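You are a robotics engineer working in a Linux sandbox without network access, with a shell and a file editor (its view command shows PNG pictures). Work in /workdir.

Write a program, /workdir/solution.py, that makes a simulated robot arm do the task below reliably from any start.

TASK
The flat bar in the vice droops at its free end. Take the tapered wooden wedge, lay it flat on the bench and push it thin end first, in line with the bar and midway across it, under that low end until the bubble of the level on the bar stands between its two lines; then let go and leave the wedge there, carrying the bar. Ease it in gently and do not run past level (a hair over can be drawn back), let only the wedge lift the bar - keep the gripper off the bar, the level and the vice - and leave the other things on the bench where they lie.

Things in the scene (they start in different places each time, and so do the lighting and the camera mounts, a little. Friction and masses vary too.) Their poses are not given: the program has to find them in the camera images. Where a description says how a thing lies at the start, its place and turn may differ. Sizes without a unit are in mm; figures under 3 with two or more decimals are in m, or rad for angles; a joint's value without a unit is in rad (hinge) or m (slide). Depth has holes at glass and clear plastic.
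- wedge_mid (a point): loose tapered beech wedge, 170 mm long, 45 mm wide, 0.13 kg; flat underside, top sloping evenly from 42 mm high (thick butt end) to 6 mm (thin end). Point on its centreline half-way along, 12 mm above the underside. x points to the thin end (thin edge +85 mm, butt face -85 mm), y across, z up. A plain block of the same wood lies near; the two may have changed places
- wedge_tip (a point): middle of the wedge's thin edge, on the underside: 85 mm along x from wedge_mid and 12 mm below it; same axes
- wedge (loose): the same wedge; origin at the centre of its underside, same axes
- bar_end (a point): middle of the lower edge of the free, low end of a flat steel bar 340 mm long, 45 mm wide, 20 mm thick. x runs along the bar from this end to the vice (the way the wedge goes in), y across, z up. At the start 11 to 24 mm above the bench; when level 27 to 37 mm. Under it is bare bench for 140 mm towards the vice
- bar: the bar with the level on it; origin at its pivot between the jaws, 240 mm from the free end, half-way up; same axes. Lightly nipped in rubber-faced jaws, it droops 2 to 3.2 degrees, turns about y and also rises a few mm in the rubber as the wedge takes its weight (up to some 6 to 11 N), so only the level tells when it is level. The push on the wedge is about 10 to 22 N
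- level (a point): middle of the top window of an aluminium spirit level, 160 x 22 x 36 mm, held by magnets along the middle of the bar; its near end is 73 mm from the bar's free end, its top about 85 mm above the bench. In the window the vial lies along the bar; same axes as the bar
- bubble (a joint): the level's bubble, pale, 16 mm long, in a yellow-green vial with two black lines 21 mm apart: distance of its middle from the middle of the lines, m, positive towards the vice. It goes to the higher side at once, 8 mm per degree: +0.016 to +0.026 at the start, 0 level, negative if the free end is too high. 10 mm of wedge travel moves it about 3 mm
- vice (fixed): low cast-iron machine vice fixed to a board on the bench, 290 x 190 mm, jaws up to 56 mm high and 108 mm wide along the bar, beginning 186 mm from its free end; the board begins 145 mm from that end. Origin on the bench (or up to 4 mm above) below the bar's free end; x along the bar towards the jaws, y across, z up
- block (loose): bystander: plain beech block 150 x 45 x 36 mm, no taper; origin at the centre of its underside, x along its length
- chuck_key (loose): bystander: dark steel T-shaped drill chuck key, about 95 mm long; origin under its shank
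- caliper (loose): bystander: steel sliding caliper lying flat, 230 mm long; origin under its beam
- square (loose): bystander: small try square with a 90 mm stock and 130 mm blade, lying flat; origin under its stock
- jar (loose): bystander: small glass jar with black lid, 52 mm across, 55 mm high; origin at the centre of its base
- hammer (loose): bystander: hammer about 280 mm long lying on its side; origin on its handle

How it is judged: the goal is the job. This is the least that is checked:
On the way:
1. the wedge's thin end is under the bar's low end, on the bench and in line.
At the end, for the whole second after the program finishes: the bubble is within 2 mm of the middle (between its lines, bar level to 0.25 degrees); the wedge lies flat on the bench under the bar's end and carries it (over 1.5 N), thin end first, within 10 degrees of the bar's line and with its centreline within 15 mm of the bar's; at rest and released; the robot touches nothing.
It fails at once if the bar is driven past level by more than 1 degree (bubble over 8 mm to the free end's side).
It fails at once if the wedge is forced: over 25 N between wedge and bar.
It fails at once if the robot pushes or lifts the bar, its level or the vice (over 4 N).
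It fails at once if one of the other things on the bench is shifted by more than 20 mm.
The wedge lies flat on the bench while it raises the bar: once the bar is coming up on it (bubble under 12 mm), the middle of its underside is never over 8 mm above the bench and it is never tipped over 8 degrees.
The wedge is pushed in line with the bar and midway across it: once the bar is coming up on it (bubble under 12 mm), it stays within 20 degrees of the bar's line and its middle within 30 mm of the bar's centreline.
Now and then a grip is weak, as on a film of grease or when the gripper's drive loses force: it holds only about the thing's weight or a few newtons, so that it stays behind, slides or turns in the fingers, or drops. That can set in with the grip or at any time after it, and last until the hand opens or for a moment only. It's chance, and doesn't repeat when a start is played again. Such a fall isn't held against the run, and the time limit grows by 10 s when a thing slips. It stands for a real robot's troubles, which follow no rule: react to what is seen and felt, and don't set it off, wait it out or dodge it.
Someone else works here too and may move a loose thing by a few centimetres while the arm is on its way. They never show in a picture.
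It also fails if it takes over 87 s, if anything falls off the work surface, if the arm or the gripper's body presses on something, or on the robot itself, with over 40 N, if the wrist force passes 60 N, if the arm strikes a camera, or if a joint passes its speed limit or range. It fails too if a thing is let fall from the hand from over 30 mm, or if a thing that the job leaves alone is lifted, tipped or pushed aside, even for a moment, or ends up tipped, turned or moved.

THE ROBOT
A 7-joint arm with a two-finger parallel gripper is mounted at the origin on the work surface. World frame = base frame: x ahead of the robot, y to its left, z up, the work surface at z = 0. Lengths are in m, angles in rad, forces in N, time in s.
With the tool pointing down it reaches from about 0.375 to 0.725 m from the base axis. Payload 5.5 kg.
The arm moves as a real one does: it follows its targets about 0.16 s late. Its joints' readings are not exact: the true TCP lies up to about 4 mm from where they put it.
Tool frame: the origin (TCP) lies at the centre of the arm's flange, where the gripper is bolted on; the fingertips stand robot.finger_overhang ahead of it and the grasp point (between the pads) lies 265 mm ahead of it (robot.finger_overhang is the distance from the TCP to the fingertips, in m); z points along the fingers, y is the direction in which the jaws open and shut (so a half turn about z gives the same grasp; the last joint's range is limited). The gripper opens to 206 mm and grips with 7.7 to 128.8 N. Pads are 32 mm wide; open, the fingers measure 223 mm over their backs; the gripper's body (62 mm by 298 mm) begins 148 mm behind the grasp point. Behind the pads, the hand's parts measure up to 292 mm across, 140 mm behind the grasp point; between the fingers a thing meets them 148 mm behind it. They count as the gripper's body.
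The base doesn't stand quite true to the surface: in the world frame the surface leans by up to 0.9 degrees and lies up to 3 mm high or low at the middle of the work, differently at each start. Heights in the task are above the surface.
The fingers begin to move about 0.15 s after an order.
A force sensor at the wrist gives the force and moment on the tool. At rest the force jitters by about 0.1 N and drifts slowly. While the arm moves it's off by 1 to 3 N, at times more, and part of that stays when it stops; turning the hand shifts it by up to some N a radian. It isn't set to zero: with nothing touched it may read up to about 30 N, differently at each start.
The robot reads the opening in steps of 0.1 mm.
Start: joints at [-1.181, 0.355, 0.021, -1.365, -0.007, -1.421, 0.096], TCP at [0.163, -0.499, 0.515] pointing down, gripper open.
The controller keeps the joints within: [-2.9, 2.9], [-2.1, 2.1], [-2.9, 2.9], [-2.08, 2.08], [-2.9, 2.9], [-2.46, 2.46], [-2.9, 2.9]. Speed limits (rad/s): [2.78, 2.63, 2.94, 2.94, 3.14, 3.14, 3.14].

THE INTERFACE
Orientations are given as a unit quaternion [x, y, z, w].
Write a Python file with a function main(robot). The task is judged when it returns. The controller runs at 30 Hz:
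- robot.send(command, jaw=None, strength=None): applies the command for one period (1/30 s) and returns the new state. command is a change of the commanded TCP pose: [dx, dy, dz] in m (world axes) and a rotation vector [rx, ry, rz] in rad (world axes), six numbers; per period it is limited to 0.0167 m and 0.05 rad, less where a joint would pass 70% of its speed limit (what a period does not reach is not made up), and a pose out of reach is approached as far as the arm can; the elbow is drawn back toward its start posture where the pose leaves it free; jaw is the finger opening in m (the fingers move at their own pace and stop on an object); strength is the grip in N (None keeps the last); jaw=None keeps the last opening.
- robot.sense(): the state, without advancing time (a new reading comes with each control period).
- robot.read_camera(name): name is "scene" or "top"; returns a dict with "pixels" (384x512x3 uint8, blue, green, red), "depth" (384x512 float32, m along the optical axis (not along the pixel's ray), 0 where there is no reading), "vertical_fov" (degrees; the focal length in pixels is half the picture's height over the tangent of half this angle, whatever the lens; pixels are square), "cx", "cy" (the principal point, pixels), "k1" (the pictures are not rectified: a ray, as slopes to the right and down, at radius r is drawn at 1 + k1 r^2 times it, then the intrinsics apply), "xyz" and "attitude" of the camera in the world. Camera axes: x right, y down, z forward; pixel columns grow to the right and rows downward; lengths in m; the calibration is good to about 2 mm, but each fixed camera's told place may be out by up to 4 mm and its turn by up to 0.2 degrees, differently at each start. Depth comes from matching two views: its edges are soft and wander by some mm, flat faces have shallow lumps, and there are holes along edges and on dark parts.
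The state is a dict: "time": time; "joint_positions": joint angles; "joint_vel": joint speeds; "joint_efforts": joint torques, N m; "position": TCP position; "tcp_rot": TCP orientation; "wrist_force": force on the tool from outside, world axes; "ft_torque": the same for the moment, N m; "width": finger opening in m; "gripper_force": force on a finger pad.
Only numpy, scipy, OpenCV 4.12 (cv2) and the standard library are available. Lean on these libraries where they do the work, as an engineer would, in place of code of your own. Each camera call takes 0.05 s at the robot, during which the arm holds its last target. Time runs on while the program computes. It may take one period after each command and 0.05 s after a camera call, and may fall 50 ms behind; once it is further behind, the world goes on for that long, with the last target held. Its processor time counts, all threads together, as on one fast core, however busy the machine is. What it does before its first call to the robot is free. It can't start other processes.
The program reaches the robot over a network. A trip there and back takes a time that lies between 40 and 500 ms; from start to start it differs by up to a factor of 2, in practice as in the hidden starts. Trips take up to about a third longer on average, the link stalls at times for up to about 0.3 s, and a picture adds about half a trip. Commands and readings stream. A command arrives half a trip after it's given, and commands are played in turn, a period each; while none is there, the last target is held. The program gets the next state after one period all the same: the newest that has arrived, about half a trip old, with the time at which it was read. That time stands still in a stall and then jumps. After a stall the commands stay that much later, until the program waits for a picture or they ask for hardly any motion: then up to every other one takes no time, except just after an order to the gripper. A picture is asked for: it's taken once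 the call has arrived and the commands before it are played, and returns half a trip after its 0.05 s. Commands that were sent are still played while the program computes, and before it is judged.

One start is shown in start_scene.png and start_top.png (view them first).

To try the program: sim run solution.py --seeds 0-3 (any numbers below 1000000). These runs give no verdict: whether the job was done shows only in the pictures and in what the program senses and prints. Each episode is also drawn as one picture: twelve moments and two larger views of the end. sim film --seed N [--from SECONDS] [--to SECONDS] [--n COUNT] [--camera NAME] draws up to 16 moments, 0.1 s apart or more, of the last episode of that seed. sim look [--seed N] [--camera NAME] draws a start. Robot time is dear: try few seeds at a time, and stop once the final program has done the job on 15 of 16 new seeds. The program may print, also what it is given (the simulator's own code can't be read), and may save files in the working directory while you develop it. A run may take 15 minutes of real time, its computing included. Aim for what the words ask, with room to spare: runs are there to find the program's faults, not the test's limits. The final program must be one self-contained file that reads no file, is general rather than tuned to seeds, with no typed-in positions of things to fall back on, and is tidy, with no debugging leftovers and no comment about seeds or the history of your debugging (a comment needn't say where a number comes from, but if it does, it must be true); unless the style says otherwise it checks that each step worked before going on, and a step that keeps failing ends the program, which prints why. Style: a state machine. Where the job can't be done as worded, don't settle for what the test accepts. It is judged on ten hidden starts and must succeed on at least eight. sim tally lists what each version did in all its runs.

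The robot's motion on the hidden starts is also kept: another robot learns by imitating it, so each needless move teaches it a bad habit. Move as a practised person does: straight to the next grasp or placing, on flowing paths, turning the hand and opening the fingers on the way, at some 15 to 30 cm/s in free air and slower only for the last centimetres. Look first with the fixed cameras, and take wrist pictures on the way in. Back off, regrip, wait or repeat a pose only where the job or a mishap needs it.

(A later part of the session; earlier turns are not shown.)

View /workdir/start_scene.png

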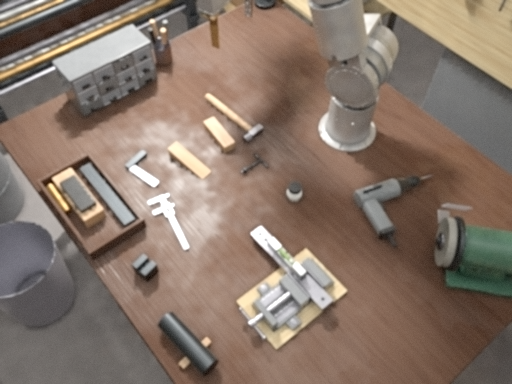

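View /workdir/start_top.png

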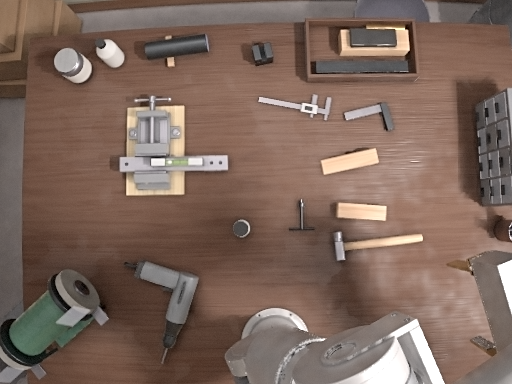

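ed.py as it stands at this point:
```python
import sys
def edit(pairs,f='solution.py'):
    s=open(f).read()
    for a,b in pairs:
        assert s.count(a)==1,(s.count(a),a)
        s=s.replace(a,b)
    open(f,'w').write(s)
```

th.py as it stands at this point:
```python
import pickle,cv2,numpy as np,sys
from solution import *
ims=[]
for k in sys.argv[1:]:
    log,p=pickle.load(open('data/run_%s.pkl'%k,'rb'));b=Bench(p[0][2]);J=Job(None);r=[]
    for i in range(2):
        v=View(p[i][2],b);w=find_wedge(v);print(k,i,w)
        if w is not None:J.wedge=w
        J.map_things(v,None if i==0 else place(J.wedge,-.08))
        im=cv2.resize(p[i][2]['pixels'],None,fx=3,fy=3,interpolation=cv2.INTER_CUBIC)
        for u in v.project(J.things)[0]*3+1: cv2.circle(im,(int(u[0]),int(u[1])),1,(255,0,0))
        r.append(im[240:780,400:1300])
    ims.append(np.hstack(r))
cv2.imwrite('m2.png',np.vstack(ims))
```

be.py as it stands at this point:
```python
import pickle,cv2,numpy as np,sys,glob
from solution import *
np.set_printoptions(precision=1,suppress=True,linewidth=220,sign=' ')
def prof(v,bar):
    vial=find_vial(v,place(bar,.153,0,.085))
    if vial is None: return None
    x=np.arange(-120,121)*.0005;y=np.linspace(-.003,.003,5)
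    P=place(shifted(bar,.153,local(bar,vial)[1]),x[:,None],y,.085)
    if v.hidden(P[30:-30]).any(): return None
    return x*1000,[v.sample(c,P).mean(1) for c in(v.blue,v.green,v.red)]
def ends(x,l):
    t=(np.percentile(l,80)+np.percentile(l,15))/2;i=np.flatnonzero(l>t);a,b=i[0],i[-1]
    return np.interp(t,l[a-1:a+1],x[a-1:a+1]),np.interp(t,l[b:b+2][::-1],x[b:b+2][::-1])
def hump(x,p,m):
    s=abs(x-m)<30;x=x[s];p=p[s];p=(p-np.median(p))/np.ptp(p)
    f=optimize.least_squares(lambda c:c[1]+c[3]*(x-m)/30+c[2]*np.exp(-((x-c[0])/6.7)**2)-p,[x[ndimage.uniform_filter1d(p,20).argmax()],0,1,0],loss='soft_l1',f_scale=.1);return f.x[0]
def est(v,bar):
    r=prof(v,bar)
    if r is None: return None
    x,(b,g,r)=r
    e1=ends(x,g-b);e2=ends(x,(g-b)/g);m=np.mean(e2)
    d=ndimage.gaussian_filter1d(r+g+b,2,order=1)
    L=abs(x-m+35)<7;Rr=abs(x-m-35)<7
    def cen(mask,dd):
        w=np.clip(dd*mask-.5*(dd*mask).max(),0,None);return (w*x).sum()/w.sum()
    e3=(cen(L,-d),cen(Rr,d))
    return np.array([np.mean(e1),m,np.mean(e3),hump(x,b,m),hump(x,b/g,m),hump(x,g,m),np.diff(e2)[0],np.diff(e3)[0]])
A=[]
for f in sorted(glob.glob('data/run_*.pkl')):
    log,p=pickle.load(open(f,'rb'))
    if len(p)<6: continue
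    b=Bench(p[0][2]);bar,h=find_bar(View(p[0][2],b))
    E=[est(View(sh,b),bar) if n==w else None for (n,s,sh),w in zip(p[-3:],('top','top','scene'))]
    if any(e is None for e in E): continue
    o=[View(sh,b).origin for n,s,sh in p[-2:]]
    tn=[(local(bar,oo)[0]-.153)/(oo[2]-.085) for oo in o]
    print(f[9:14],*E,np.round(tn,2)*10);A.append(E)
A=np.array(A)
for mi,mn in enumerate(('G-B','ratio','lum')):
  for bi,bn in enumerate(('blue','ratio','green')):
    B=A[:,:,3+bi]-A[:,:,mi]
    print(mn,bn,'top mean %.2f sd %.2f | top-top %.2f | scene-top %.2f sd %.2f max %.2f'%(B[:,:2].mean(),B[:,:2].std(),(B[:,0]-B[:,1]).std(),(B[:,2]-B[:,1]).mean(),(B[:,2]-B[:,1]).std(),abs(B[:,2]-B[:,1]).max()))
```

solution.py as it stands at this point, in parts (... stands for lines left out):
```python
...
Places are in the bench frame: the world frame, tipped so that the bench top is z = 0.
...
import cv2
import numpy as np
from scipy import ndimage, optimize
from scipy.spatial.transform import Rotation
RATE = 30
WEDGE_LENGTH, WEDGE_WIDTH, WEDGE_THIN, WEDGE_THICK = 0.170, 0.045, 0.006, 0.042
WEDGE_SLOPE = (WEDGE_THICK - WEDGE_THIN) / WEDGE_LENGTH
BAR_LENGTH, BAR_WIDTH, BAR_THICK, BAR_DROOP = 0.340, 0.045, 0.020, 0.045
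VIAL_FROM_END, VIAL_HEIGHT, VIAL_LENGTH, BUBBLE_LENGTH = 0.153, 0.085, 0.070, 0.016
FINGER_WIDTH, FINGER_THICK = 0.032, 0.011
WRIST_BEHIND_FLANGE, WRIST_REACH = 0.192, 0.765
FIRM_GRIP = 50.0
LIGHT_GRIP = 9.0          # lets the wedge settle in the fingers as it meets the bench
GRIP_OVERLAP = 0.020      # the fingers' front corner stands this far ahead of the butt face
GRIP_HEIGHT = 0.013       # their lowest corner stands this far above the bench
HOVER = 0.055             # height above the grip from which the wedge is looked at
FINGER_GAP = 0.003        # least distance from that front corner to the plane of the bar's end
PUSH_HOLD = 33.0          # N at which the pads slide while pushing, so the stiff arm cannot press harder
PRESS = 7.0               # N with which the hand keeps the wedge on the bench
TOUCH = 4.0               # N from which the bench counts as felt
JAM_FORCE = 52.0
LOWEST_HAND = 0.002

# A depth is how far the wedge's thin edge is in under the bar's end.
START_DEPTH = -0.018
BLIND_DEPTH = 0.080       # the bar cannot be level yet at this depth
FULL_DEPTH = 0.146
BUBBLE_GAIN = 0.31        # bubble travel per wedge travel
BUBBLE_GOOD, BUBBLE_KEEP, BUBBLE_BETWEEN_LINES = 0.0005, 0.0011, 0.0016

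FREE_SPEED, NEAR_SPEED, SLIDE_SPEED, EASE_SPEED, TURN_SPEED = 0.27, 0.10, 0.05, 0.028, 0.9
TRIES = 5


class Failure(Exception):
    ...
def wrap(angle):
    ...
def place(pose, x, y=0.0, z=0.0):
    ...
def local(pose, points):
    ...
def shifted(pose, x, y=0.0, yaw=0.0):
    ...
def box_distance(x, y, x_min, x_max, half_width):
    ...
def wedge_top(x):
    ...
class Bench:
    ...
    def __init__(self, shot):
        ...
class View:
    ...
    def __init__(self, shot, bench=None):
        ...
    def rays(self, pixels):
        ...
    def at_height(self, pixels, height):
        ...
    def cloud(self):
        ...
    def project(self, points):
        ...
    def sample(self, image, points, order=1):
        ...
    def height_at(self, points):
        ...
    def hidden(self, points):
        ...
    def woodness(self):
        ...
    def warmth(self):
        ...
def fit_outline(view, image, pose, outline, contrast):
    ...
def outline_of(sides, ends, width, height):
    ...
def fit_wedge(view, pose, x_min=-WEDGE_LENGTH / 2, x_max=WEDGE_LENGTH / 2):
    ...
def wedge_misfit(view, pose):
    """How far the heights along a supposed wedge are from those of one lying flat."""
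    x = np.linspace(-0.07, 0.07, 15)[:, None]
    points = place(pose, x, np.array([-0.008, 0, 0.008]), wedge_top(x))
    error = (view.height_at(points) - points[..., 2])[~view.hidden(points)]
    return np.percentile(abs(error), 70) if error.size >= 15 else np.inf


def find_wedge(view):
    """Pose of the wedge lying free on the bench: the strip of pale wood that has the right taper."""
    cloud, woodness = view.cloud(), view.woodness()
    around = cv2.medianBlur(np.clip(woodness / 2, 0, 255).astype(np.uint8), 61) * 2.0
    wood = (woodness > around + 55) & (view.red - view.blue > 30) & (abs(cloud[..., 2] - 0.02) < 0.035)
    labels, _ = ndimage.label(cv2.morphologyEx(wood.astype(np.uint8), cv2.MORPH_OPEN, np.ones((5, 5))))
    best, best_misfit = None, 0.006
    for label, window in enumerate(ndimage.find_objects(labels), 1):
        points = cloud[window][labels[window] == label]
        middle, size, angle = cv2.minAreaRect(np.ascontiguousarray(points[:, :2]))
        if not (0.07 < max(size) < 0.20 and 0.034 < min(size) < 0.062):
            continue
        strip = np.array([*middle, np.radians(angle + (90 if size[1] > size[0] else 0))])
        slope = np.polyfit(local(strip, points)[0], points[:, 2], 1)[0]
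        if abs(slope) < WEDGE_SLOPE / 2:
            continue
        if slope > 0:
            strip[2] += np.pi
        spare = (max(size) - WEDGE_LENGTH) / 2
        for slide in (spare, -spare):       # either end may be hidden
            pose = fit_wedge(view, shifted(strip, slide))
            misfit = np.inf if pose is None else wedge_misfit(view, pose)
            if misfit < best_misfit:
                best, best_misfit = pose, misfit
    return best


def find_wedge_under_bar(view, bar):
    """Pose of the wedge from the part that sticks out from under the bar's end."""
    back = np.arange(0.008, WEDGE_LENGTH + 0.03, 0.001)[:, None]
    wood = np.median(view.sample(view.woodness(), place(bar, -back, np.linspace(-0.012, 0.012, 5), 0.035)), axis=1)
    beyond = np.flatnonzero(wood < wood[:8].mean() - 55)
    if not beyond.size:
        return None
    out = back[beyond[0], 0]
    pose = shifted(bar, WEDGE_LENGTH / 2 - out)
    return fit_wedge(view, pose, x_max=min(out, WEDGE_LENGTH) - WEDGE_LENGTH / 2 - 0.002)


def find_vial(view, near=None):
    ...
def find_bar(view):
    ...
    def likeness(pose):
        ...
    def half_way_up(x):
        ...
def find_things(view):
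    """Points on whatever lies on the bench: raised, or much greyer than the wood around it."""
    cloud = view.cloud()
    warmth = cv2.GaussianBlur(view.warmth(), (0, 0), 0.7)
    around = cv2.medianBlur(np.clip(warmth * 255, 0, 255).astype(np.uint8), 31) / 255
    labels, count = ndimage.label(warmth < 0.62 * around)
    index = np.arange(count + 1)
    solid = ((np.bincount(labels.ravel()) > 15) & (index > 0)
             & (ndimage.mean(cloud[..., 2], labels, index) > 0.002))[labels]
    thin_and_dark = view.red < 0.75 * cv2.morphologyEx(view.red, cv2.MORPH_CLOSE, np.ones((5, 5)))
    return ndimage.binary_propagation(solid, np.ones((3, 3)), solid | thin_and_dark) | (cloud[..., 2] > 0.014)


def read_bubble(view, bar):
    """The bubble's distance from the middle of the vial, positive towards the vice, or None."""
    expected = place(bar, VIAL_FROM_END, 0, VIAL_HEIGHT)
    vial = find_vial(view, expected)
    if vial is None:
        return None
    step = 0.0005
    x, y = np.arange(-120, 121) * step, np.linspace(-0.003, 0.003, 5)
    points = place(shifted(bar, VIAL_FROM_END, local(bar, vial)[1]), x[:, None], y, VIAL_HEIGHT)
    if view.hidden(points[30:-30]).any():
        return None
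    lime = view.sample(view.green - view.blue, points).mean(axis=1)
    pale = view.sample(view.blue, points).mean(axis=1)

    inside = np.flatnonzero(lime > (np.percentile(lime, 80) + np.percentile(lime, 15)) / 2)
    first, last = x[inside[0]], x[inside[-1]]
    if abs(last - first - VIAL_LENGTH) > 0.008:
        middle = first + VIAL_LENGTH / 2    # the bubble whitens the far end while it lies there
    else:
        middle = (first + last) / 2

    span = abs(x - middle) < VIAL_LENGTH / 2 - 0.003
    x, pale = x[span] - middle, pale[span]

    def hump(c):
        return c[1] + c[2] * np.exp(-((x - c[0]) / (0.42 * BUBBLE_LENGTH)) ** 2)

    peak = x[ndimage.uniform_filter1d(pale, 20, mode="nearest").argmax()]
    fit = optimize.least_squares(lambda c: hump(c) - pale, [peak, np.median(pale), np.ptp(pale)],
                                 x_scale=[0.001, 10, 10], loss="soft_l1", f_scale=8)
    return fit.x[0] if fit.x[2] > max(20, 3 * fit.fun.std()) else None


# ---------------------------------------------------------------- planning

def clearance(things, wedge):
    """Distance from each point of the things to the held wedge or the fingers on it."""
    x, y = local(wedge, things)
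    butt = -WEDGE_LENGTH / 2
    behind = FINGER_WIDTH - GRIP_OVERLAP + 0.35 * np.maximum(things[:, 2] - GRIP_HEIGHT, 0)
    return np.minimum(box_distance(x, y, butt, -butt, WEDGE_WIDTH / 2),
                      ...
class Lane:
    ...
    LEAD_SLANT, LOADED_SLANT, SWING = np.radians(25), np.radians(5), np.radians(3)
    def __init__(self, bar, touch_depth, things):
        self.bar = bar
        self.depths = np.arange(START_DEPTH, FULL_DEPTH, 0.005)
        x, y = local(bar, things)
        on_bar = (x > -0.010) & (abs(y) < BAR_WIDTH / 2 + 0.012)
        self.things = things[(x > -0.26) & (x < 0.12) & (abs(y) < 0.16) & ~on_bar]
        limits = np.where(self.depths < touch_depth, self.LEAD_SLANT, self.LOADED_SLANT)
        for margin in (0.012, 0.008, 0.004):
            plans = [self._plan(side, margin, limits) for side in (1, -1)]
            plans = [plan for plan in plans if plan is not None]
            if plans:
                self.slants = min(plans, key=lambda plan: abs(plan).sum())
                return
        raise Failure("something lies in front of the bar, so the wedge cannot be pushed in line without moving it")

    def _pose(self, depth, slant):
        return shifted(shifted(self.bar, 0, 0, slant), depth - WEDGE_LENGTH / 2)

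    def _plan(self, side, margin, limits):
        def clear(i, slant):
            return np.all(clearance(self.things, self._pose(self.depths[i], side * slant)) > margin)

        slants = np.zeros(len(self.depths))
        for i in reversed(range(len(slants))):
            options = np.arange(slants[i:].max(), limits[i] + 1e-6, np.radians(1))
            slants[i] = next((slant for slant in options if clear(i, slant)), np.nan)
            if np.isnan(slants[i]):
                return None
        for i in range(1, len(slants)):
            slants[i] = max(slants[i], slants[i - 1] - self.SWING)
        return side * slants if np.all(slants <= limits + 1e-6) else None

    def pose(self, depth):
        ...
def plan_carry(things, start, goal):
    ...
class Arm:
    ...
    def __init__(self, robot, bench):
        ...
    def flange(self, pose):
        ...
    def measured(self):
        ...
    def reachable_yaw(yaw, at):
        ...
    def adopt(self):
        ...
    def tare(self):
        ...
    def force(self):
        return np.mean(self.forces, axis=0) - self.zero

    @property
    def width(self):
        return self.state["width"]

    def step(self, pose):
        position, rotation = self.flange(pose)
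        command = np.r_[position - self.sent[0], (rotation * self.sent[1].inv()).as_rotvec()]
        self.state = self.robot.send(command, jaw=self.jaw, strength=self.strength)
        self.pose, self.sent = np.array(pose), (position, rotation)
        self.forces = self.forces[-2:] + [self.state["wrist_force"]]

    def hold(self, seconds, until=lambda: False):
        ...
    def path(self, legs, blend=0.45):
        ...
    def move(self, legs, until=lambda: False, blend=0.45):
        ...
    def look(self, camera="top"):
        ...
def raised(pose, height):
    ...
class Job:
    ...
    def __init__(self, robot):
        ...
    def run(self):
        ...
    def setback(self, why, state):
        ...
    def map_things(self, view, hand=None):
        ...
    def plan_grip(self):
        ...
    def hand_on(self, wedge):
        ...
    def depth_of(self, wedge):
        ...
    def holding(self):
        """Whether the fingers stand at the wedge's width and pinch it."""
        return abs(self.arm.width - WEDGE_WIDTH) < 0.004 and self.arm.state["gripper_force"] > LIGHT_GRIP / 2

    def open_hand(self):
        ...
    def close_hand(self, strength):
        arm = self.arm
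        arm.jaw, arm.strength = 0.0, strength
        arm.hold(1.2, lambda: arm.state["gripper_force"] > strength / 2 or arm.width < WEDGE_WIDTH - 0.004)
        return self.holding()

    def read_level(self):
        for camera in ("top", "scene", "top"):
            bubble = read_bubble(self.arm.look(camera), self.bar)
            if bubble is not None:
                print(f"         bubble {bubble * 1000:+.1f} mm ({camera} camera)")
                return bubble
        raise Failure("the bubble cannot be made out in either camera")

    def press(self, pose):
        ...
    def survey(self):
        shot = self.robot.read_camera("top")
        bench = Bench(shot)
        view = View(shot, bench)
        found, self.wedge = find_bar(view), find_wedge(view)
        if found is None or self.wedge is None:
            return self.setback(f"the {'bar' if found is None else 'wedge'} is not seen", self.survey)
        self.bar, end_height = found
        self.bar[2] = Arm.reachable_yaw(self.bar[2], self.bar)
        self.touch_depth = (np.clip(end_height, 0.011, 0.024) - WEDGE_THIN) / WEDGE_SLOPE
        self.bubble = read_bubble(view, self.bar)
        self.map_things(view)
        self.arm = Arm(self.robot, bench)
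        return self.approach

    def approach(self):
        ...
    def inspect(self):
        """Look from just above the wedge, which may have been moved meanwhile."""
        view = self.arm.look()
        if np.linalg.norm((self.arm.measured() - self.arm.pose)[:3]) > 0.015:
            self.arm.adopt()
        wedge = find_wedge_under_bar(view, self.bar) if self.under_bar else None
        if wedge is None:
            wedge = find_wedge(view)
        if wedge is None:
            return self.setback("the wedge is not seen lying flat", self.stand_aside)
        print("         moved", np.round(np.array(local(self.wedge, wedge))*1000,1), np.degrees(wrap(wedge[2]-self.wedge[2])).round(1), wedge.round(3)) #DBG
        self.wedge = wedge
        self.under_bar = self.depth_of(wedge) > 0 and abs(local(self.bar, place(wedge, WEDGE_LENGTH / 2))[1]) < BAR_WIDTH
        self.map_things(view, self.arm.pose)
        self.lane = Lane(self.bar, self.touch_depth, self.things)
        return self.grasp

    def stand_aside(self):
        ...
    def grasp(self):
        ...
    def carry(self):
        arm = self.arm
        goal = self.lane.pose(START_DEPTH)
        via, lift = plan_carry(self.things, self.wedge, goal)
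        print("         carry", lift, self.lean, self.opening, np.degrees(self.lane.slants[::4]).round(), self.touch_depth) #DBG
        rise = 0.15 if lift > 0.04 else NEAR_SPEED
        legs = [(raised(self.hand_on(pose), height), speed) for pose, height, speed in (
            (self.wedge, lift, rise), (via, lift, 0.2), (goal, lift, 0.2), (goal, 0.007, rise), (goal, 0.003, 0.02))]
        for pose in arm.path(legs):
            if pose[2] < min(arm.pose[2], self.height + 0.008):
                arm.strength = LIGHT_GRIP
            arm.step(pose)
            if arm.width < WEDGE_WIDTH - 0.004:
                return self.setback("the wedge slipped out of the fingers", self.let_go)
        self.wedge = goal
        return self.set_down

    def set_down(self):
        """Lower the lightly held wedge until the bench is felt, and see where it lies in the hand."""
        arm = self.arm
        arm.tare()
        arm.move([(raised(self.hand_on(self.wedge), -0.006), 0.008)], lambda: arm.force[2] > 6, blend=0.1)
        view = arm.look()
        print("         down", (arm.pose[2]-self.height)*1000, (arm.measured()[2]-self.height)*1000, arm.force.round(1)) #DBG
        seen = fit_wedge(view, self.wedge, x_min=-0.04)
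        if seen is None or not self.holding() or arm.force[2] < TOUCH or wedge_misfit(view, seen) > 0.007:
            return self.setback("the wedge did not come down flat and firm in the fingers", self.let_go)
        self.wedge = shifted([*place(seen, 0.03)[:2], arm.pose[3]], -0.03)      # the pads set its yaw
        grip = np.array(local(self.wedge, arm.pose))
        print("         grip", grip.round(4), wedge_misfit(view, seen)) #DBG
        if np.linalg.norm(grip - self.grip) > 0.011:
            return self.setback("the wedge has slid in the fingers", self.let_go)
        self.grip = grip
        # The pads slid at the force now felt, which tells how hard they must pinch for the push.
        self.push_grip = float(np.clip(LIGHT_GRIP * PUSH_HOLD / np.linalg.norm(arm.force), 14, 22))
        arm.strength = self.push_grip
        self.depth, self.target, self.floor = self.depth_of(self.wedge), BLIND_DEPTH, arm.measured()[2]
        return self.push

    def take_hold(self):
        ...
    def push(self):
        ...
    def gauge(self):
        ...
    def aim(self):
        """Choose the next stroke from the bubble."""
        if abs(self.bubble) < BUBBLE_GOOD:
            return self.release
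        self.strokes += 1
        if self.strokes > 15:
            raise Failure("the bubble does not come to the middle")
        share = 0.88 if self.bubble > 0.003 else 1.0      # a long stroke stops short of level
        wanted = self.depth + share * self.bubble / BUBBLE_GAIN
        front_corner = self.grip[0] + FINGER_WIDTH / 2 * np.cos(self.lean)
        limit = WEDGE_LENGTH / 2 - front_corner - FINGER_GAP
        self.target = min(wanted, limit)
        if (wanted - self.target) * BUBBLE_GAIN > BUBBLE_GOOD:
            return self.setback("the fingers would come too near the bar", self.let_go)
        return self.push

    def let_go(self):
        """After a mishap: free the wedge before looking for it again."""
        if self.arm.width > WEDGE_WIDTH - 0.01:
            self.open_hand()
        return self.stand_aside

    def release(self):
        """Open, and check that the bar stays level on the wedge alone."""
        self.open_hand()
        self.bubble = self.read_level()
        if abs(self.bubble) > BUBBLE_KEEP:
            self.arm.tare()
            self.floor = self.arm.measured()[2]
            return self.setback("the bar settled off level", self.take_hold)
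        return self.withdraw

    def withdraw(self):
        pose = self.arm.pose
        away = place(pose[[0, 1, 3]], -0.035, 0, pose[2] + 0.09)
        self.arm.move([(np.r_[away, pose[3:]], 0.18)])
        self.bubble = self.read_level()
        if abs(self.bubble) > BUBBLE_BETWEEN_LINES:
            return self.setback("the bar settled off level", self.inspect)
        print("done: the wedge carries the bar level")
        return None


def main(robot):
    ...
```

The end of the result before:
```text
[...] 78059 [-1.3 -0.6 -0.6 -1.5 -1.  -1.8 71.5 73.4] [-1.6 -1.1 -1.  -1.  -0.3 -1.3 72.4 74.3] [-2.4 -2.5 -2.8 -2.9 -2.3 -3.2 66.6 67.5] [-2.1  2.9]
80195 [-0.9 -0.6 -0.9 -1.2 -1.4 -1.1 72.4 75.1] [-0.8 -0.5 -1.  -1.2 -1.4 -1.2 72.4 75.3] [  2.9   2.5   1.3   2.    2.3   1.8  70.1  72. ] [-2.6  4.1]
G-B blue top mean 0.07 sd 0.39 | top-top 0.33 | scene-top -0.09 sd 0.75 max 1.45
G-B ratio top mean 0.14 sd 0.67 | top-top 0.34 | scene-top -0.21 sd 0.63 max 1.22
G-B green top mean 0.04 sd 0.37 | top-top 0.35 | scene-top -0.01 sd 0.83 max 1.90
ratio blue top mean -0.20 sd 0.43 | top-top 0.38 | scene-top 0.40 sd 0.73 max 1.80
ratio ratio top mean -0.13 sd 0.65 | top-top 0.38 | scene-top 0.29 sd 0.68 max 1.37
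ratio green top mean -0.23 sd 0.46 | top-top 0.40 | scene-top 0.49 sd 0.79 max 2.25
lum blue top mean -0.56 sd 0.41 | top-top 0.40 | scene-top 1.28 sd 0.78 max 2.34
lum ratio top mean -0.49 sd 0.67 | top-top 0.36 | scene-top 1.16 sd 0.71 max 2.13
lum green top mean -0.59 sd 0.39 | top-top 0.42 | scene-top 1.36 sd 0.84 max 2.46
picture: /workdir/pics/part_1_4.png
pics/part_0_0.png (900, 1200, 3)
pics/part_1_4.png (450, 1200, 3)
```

```bash
cd /workdir; python3 - <<'E'
import pickle,numpy as np
from solution import *
for k,t in(('48498',2.4),('35403',1.6),('78059',2.1),('64714',2.4)):
    log,p=pickle.load(open('data/run_%s.pkl'%k,'rb'));b=Bench(p[0][2]);w=find_wedge(View(p[0][2],b))
    S=[s for c,j,s in log];T=np.array([s['time'] for s in S]);G=np.array([s['position']+Rotation.from_quat(s['tcp_rot']).apply([0,0,.265]) for s in S])
    d=np.linalg.norm(G-np.r_[w[:2],.012],axis=1);print(k,np.interp([t-.05,t+.05,p[1][1]['time']],T,d).round(3),p[1][1]['time'])
s=open('solution.py').read()
i=s.index('def read_bubble');j=s.index('# ---------------------------------------------------------------- planning')
s=s[:i]+'''def read_bubble(view, bar):
    """The bubble's distance from the middle of the vial, positive towards the vice, and a weight.

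    The weight is 1 or more for a clear bubble, less for one in shadow and 0 if it cannot be read.
    """
    vial = find_vial(view, place(bar, VIAL_FROM_END, 0, VIAL_HEIGHT))
    if vial is None:
        return 0.0, 0.0
    x, y = np.arange(-0.06, 0.06, 0.0002), np.linspace(-0.003, 0.003, 5)
    points = place(shifted(bar, VIAL_FROM_END, local(bar, vial)[1]), x[:, None], y, VIAL_HEIGHT)
    if view.hidden(points[abs(x) < 0.045]).any():
        return 0.0, 0.0
    blue, green = (view.sample(image, points).mean(axis=1) for image in (view.blue, view.green))
    lime = green - blue
    first, last = x[lime > np.percentile(lime, [15, 80]).mean()][[0, -1]]
    whole = abs(last - first - VIAL_LENGTH) < 0.007
    x = x - ((first + last) / 2 if whole else first + VIAL_LENGTH / 2)
    inside = abs(x) < VIAL_LENGTH / 2 - 0.004

    def pale_spot(profile):
        at, level, scale = x[inside], profile[inside] - np.median(profile[inside]), np.ptp(profile[inside]) + 1e-6
        peak = at[ndimage.uniform_filter1d(level, 50, mode="nearest").argmax()]
        fit = optimize.least_squares(
            lambda c: c[1] * np.exp(-((at - c[0]) / (0.42 * BUBBLE_LENGTH)) ** 2) + c[2] + c[3] * at - level / scale,
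            [peak, 1, 0, 0], x_scale=[0.01, 1, 1, 30], loss="soft_l1", f_scale=0.1)
        return fit.x[0], fit.x[1] * scale

    (bright_at, brightness), (white_at, whiteness) = pale_spot(blue), pale_spot(blue / (green + 1))
    bubble = (bright_at + white_at) / 2
    # Only a bubble lying at the far end of the vial may hide that end.
    if brightness < 15 or whiteness < 0.05 or abs(bright_at - white_at) > 0.004 or not (whole or bubble > 0.015):
        return 0.0, 0.0
    return bubble, (brightness / 65) ** 2


'''+s[j:]
i=s.index('def find_wedge(view)');j=s.index('def find_wedge_under_bar')
s=s[:j]+'''def follow_wedge(view, pose):
    """Pose of the wedge within a few centimetres of where it was, even if the arm hides much of it."""
    cell, reach = 0.002, 0.05
    x = np.arange(-WEDGE_LENGTH / 2 - reach, WEDGE_LENGTH / 2 + reach, cell)
    y = np.arange(-WEDGE_WIDTH / 2 - reach, WEDGE_WIDTH / 2 + reach, cell)
    points = place(pose, x, y[:, None], wedge_top(0))
    woodness, open_to_view = view.sample(view.woodness(), points), ~view.hidden(points)
    if open_to_view.mean() < 0.2:
        return None
    votes = np.where(woodness > 1.35 * np.median(woodness[open_to_view]), 1, -1) * open_to_view
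    footprint = np.ones((round(WEDGE_WIDTH / cell), round(WEDGE_LENGTH / cell)), np.float32)
    column, row = cv2.minMaxLoc(cv2.matchTemplate(votes.astype(np.float32), footprint, cv2.TM_CCORR))[3]
    pose = fit_wedge(view, shifted(pose, column * cell - reach, row * cell - reach))
    return pose if pose is not None and wedge_misfit(view, pose) < FLAT_MISFIT else None


'''+s[j:]
open('solution.py','w').write(s)
from ed import edit
edit([
('best, best_misfit = None, 0.006','best, best_misfit = None, FLAT_MISFIT'),
('TRIES = 5','FLAT_MISFIT = 0.0065      # most the depth picture may differ from a wedge lying flat\nTRIES = 5'),
('points = place(pose, x, np.array([-0.008, 0, 0.008]), wedge_top(x))','points = place(pose, x, np.linspace(-0.012, 0.012, 5), wedge_top(x))'),
('if error.size >= 15 else','if error.size >= 10 else'),
('''    thin_and_dark = view.red < 0.75 * cv2.morphologyEx(view.red, cv2.MORPH_CLOSE, np.ones((5, 5)))
''','''    thin_and_dark = (view.red < 0.87 * cv2.morphologyEx(view.red, cv2.MORPH_CLOSE, np.ones((5, 5)))) & (
        warmth < 0.92 * around)
'''),
('on_bar = (x > -0.010) & (abs(y) < BAR_WIDTH / 2 + 0.012)','on_bar = (x > -0.018) & (abs(y) < BAR_WIDTH / 2 + 0.014)'),
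('''        limits = np.where(self.depths < touch_depth, self.LEAD_SLANT, self.LOADED_SLANT)
        for margin in (0.012, 0.008, 0.004):
            plans = [self._plan(side, margin, limits) for side in (1, -1)]
''','''        free = self.depths < touch_depth
        limits = np.where(free, self.LEAD_SLANT, self.LOADED_SLANT)
        for margins in (np.where(free, 0.012, 0.008), np.where(free, 0.008, 0.005), np.where(free, 0.005, 0.003)):
            plans = [self._plan(side, margins, limits) for side in (1, -1)]
'''),
('def _plan(self, side, margin, limits)','def _plan(self, side, margins, limits)'),
('side * slant)) > margin)','side * slant)) > margins[i])'),
('''        for camera in ("top", "scene", "top"):
            bubble = read_bubble(self.arm.look(camera), self.bar)
            if bubble is not None:
                print(f"         bubble {bubble * 1000:+.1f} mm ({camera} camera)")
                return bubble
        raise''','''        """The bubble from the top camera, helped by the scene camera if it is hidden or dim there."""
        readings = []
        for camera in ("top", "scene") * 2:
            readings.append(read_bubble(self.arm.look(camera), self.bar))
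            bubbles, weights = np.transpose(readings)
            if weights.sum() >= 1 or (camera == "scene" and weights.any()):
                bubble = np.average(bubbles, weights=weights)
                print(f"         bubble {bubble * 1000:+.1f} mm")
                print("        ", (bubbles*1000).round(1), weights.round(1)) #DBG
                return bubble
        raise'''),
('''        self.bubble = read_bubble(view, self.bar)
''','''        bubble, weight = read_bubble(view, self.bar)
        self.bubble = bubble if weight else None
'''),
('self.arm.state["gripper_force"] > LIGHT_GRIP / 2','self.arm.pad_force > 0.35 * self.arm.strength'),
('lambda: arm.state["gripper_force"] > strength / 2','lambda: arm.pad_force > strength / 2'),
('''    def step(self, pose):''','''    @property
    def pad_force(self):
        return self.state["gripper_force"]

    def step(self, pose):'''),
('''        wedge = find_wedge_under_bar(view, self.bar) if self.under_bar else None
''','''        wedge = find_wedge_under_bar(view, self.bar) if self.under_bar else follow_wedge(view, self.wedge)
'''),
('''            if arm.width < WEDGE_WIDTH - 0.004:
                return self.setback("the wedge slipped out of the fingers", self.let_go)
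        self.wedge = goal
        return self.set_down
''','''            self.wedge = shifted(pose[[0, 1, 3]], *-self.grip)
            if arm.width < WEDGE_WIDTH - 0.004:
                return self.setback("the wedge slipped out of the fingers", self.stand_aside)
            if not self.holding() and np.all(clearance(self.things, self.wedge) > 0.005):
                return self.setback("the grip has gone weak", self.put_down)
        return self.set_down

    def put_down(self):
        """Lower a weakly held wedge onto the free bench below it, to take it anew."""
        self.arm.strength = LIGHT_GRIP
        self.arm.move([(raised(self.hand_on(self.wedge), 0.002), NEAR_SPEED)], blend=0.25)
        self.arm.hold(0.2)
        return self.let_go
'''),
('''        if self.arm.width > WEDGE_WIDTH - 0.01:
            self.open_hand()
        return self.stand_aside
''','''        self.open_hand()
        if self.under_bar:
            return self.stand_aside
        self.arm.move([(raised(self.arm.pose, HOVER), 0.15)])
        return self.inspect
'''),
('''        seen = fit_wedge(view, self.wedge, x_min=-0.04)
        if seen is None or not self.holding() or arm.force[2] < TOUCH or wedge_misfit(view, seen) > 0.007:
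''','''        if view.hidden(place(self.wedge, np.linspace(0.04, 0.095, 6), 0, 0.01)).any():
            seen = self.wedge       # the wrist is in the way: feel alone must do
        else:
            seen = fit_wedge(view, self.wedge, x_min=-0.04)
        if seen is None or not self.holding() or arm.force[2] < TOUCH:
'''),
('if abs(self.bubble) < BUBBLE_GOOD:','if -BUBBLE_HAIR < self.bubble < BUBBLE_GOOD:'),
('BUBBLE_GOOD, BUBBLE_KEEP, BUBBLE_BETWEEN_LINES = 0.0005, 0.0011, 0.0016','''BUBBLE_GOOD = 0.0005      # pushing stops this near the middle
BUBBLE_HAIR = 0.0008      # further over than this is drawn back
BUBBLE_KEEP = 0.0011      # the hand leaves if the released wedge holds the bubble within this
BUBBLE_DONE = 0.0016'''),
('> BUBBLE_BETWEEN_LINES','> BUBBLE_DONE'),
])
E
cat > t4.py <<'E'
import pickle,cv2,numpy as np,glob,time
from solution import *
np.set_printoptions(precision=1,suppress=True,linewidth=220)
for f in sorted(glob.glob('data/run_*.pkl')):
    log,p=pickle.load(open(f,'rb'));b=Bench(p[0][2]);v=View(p[0][2],b);bar,h=find_bar(v);w=find_wedge(v);J=Job(None);J.wedge=w;J.map_things(v)
    v1=View(p[1][2],b);t=time.time();a=follow_wedge(v1,w);t=time.time()-t;c=find_wedge(v1)
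    g=lambda a:None if a is None else np.r_[np.array(local(w,a))*1000,np.degrees(wrap(a[2]-w[2])),1000*wedge_misfit(v1,a)]
    try: L=np.degrees(Lane(bar,(h-.006)/.2118,J.things).slants[::4])
    except Failure: L='blocked'
    print(f[9:14],g(a),g(c),L,'%.2f'%t,' '.join('%s%.1f/%.1f'%(n[0],r[0]*1000,r[1]) for n,r in[(n,read_bubble(View(sh,b),bar)) for n,s,sh in p[:1]+p[-4:]]))
E
python3 t4.py; python3 th.py 84119 51257 80195
```

View /workdir/m2.png

```text
48498 [0.228 0.203 0.114] 3.225
35403 [0.303 0.278 0.115] 2.7
78059 [0.198 0.174 0.117] 2.9167
64714 [0.22  0.195 0.116] 3.1417
10057 [ 0.7 -0.3  0.2  2.9] [ 0.8 -0.3  0.3  2.9] [-6. -6. -6. -4. -0. -0. -0. -0. -0.] 0.05 t20.7/2.0 t0.6/1.8 t0.7/1.9 t0.8/1.8 s0.0/1.2
31270 [ 0.  -0.   0.   1.2] [-0.  -0.  -0.1  1.2] [0. 0. 0. 0. 0. 0. 0. 0. 0.] 0.05 t23.4/1.8 t-0.4/1.5 t-0.3/1.5 t-0.4/1.4 s-1.0/1.9
35403 [23.4 10.2  0.3  2.3] [23.5 10.1  0.3  2.3] [0. 0. 0. 0. 0. 0. 0. 0. 0.] 0.04 t23.8/1.6 t-0.2/1.4 t-0.2/1.4 t-0.1/1.4 s0.2/1.5
39548 [ 0.2 -0.5  0.4  4.2] [ 0.2 -0.5  0.3  4.2] [0. 0. 0. 0. 0. 0. 0. 0. 0.] 0.04 t22.3/2.2 t0.2/1.3 t0.7/1.3 t1.1/2.0 s1.6/0.6
45032 [ 0.3 -0.2  0.2  3.4] [ 0.3 -0.3  0.3  3.4] [0. 0. 0. 0. 0. 0. 0. 0. 0.] 0.04 t20.7/1.9 t0.3/0.5 t0.5/0.5 t0.7/0.6 s1.6/1.1
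48498 [ -7.2 -17.6  -0.3   2.8] [ -7.2 -17.6  -0.3   2.8] [0. 0. 0. 0. 0. 0. 0. 0. 0.] 0.04 t20.9/2.2 t-0.1/1.6 t-0.2/1.7 t-0.2/1.6 s-1.0/1.4
51257 None None [13. 13.  9.  0.  0.  0.  0.  0.  0.] 0.00 t21.3/2.1 s-0.2/1.3 t0.0/0.0 s0.4/1.2 s0.4/1.2
52311 [-0.  -0.7  0.8  4.4] [ 0.1 -0.7  0.8  4.4] [0. 0. 0. 0. 0. 0. 0. 0. 0.] 0.04 t23.6/1.7 t-0.3/1.2 t-0.4/1.2 t-0.3/1.3 s-1.1/0.9
63089 [ 0.2 -0.5  0.3  2. ] [ 0.2 -0.5  0.3  2. ] blocked 0.05 t18.0/2.3 t0.0/1.8 t0.1/1.8 t0.0/1.8 s0.7/0.7
64714 [-15.   15.5   0.2   4.6] [-14.9  15.6   0.2   4.6] [0. 0. 0. 0. 0. 0. 0. 0. 0.] 0.04 t21.6/2.2 t0.0/1.8 t-0.0/1.9 t-0.3/1.9 s-0.2/1.3
78059 [14.7 -6.3  0.   1.8] [14.6 -6.3  0.1  1.8] [0. 0. 0. 0. 0. 0. 0. 0. 0.] 0.04 t17.9/2.2 t-0.1/1.9 t0.0/1.9 t1.0/1.8 s-0.2/0.7
80195 [-0.  -0.3  0.4  2. ] [-0.1 -0.4  0.4  2. ] [2. 2. 2. 2. 0. 0. 0. 0. 0.] 0.05 t22.5/1.4 t-0.5/1.1 t-0.4/1.1 t-0.4/1.2 s-0.8/1.2
84119 [ 0.4 -0.7  0.4  3.1] None [0. 0. 0. 0. 0. 0. 0. 0. 0.] 0.04 t21.7/1.6 t21.7/1.6 t21.3/1.5 t21.4/1.5 s19.8/1.3
84119 0 [ 0.57270368 -0.25871274  1.71816758]
84119 1 None
51257 0 [ 0.58992721 -0.26953253  1.76572487]
51257 1 None
80195 0 [ 0.55876432 -0.26233502  1.63364375]
80195 1 [ 0.55912518 -0.2623726   1.64041159]
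```

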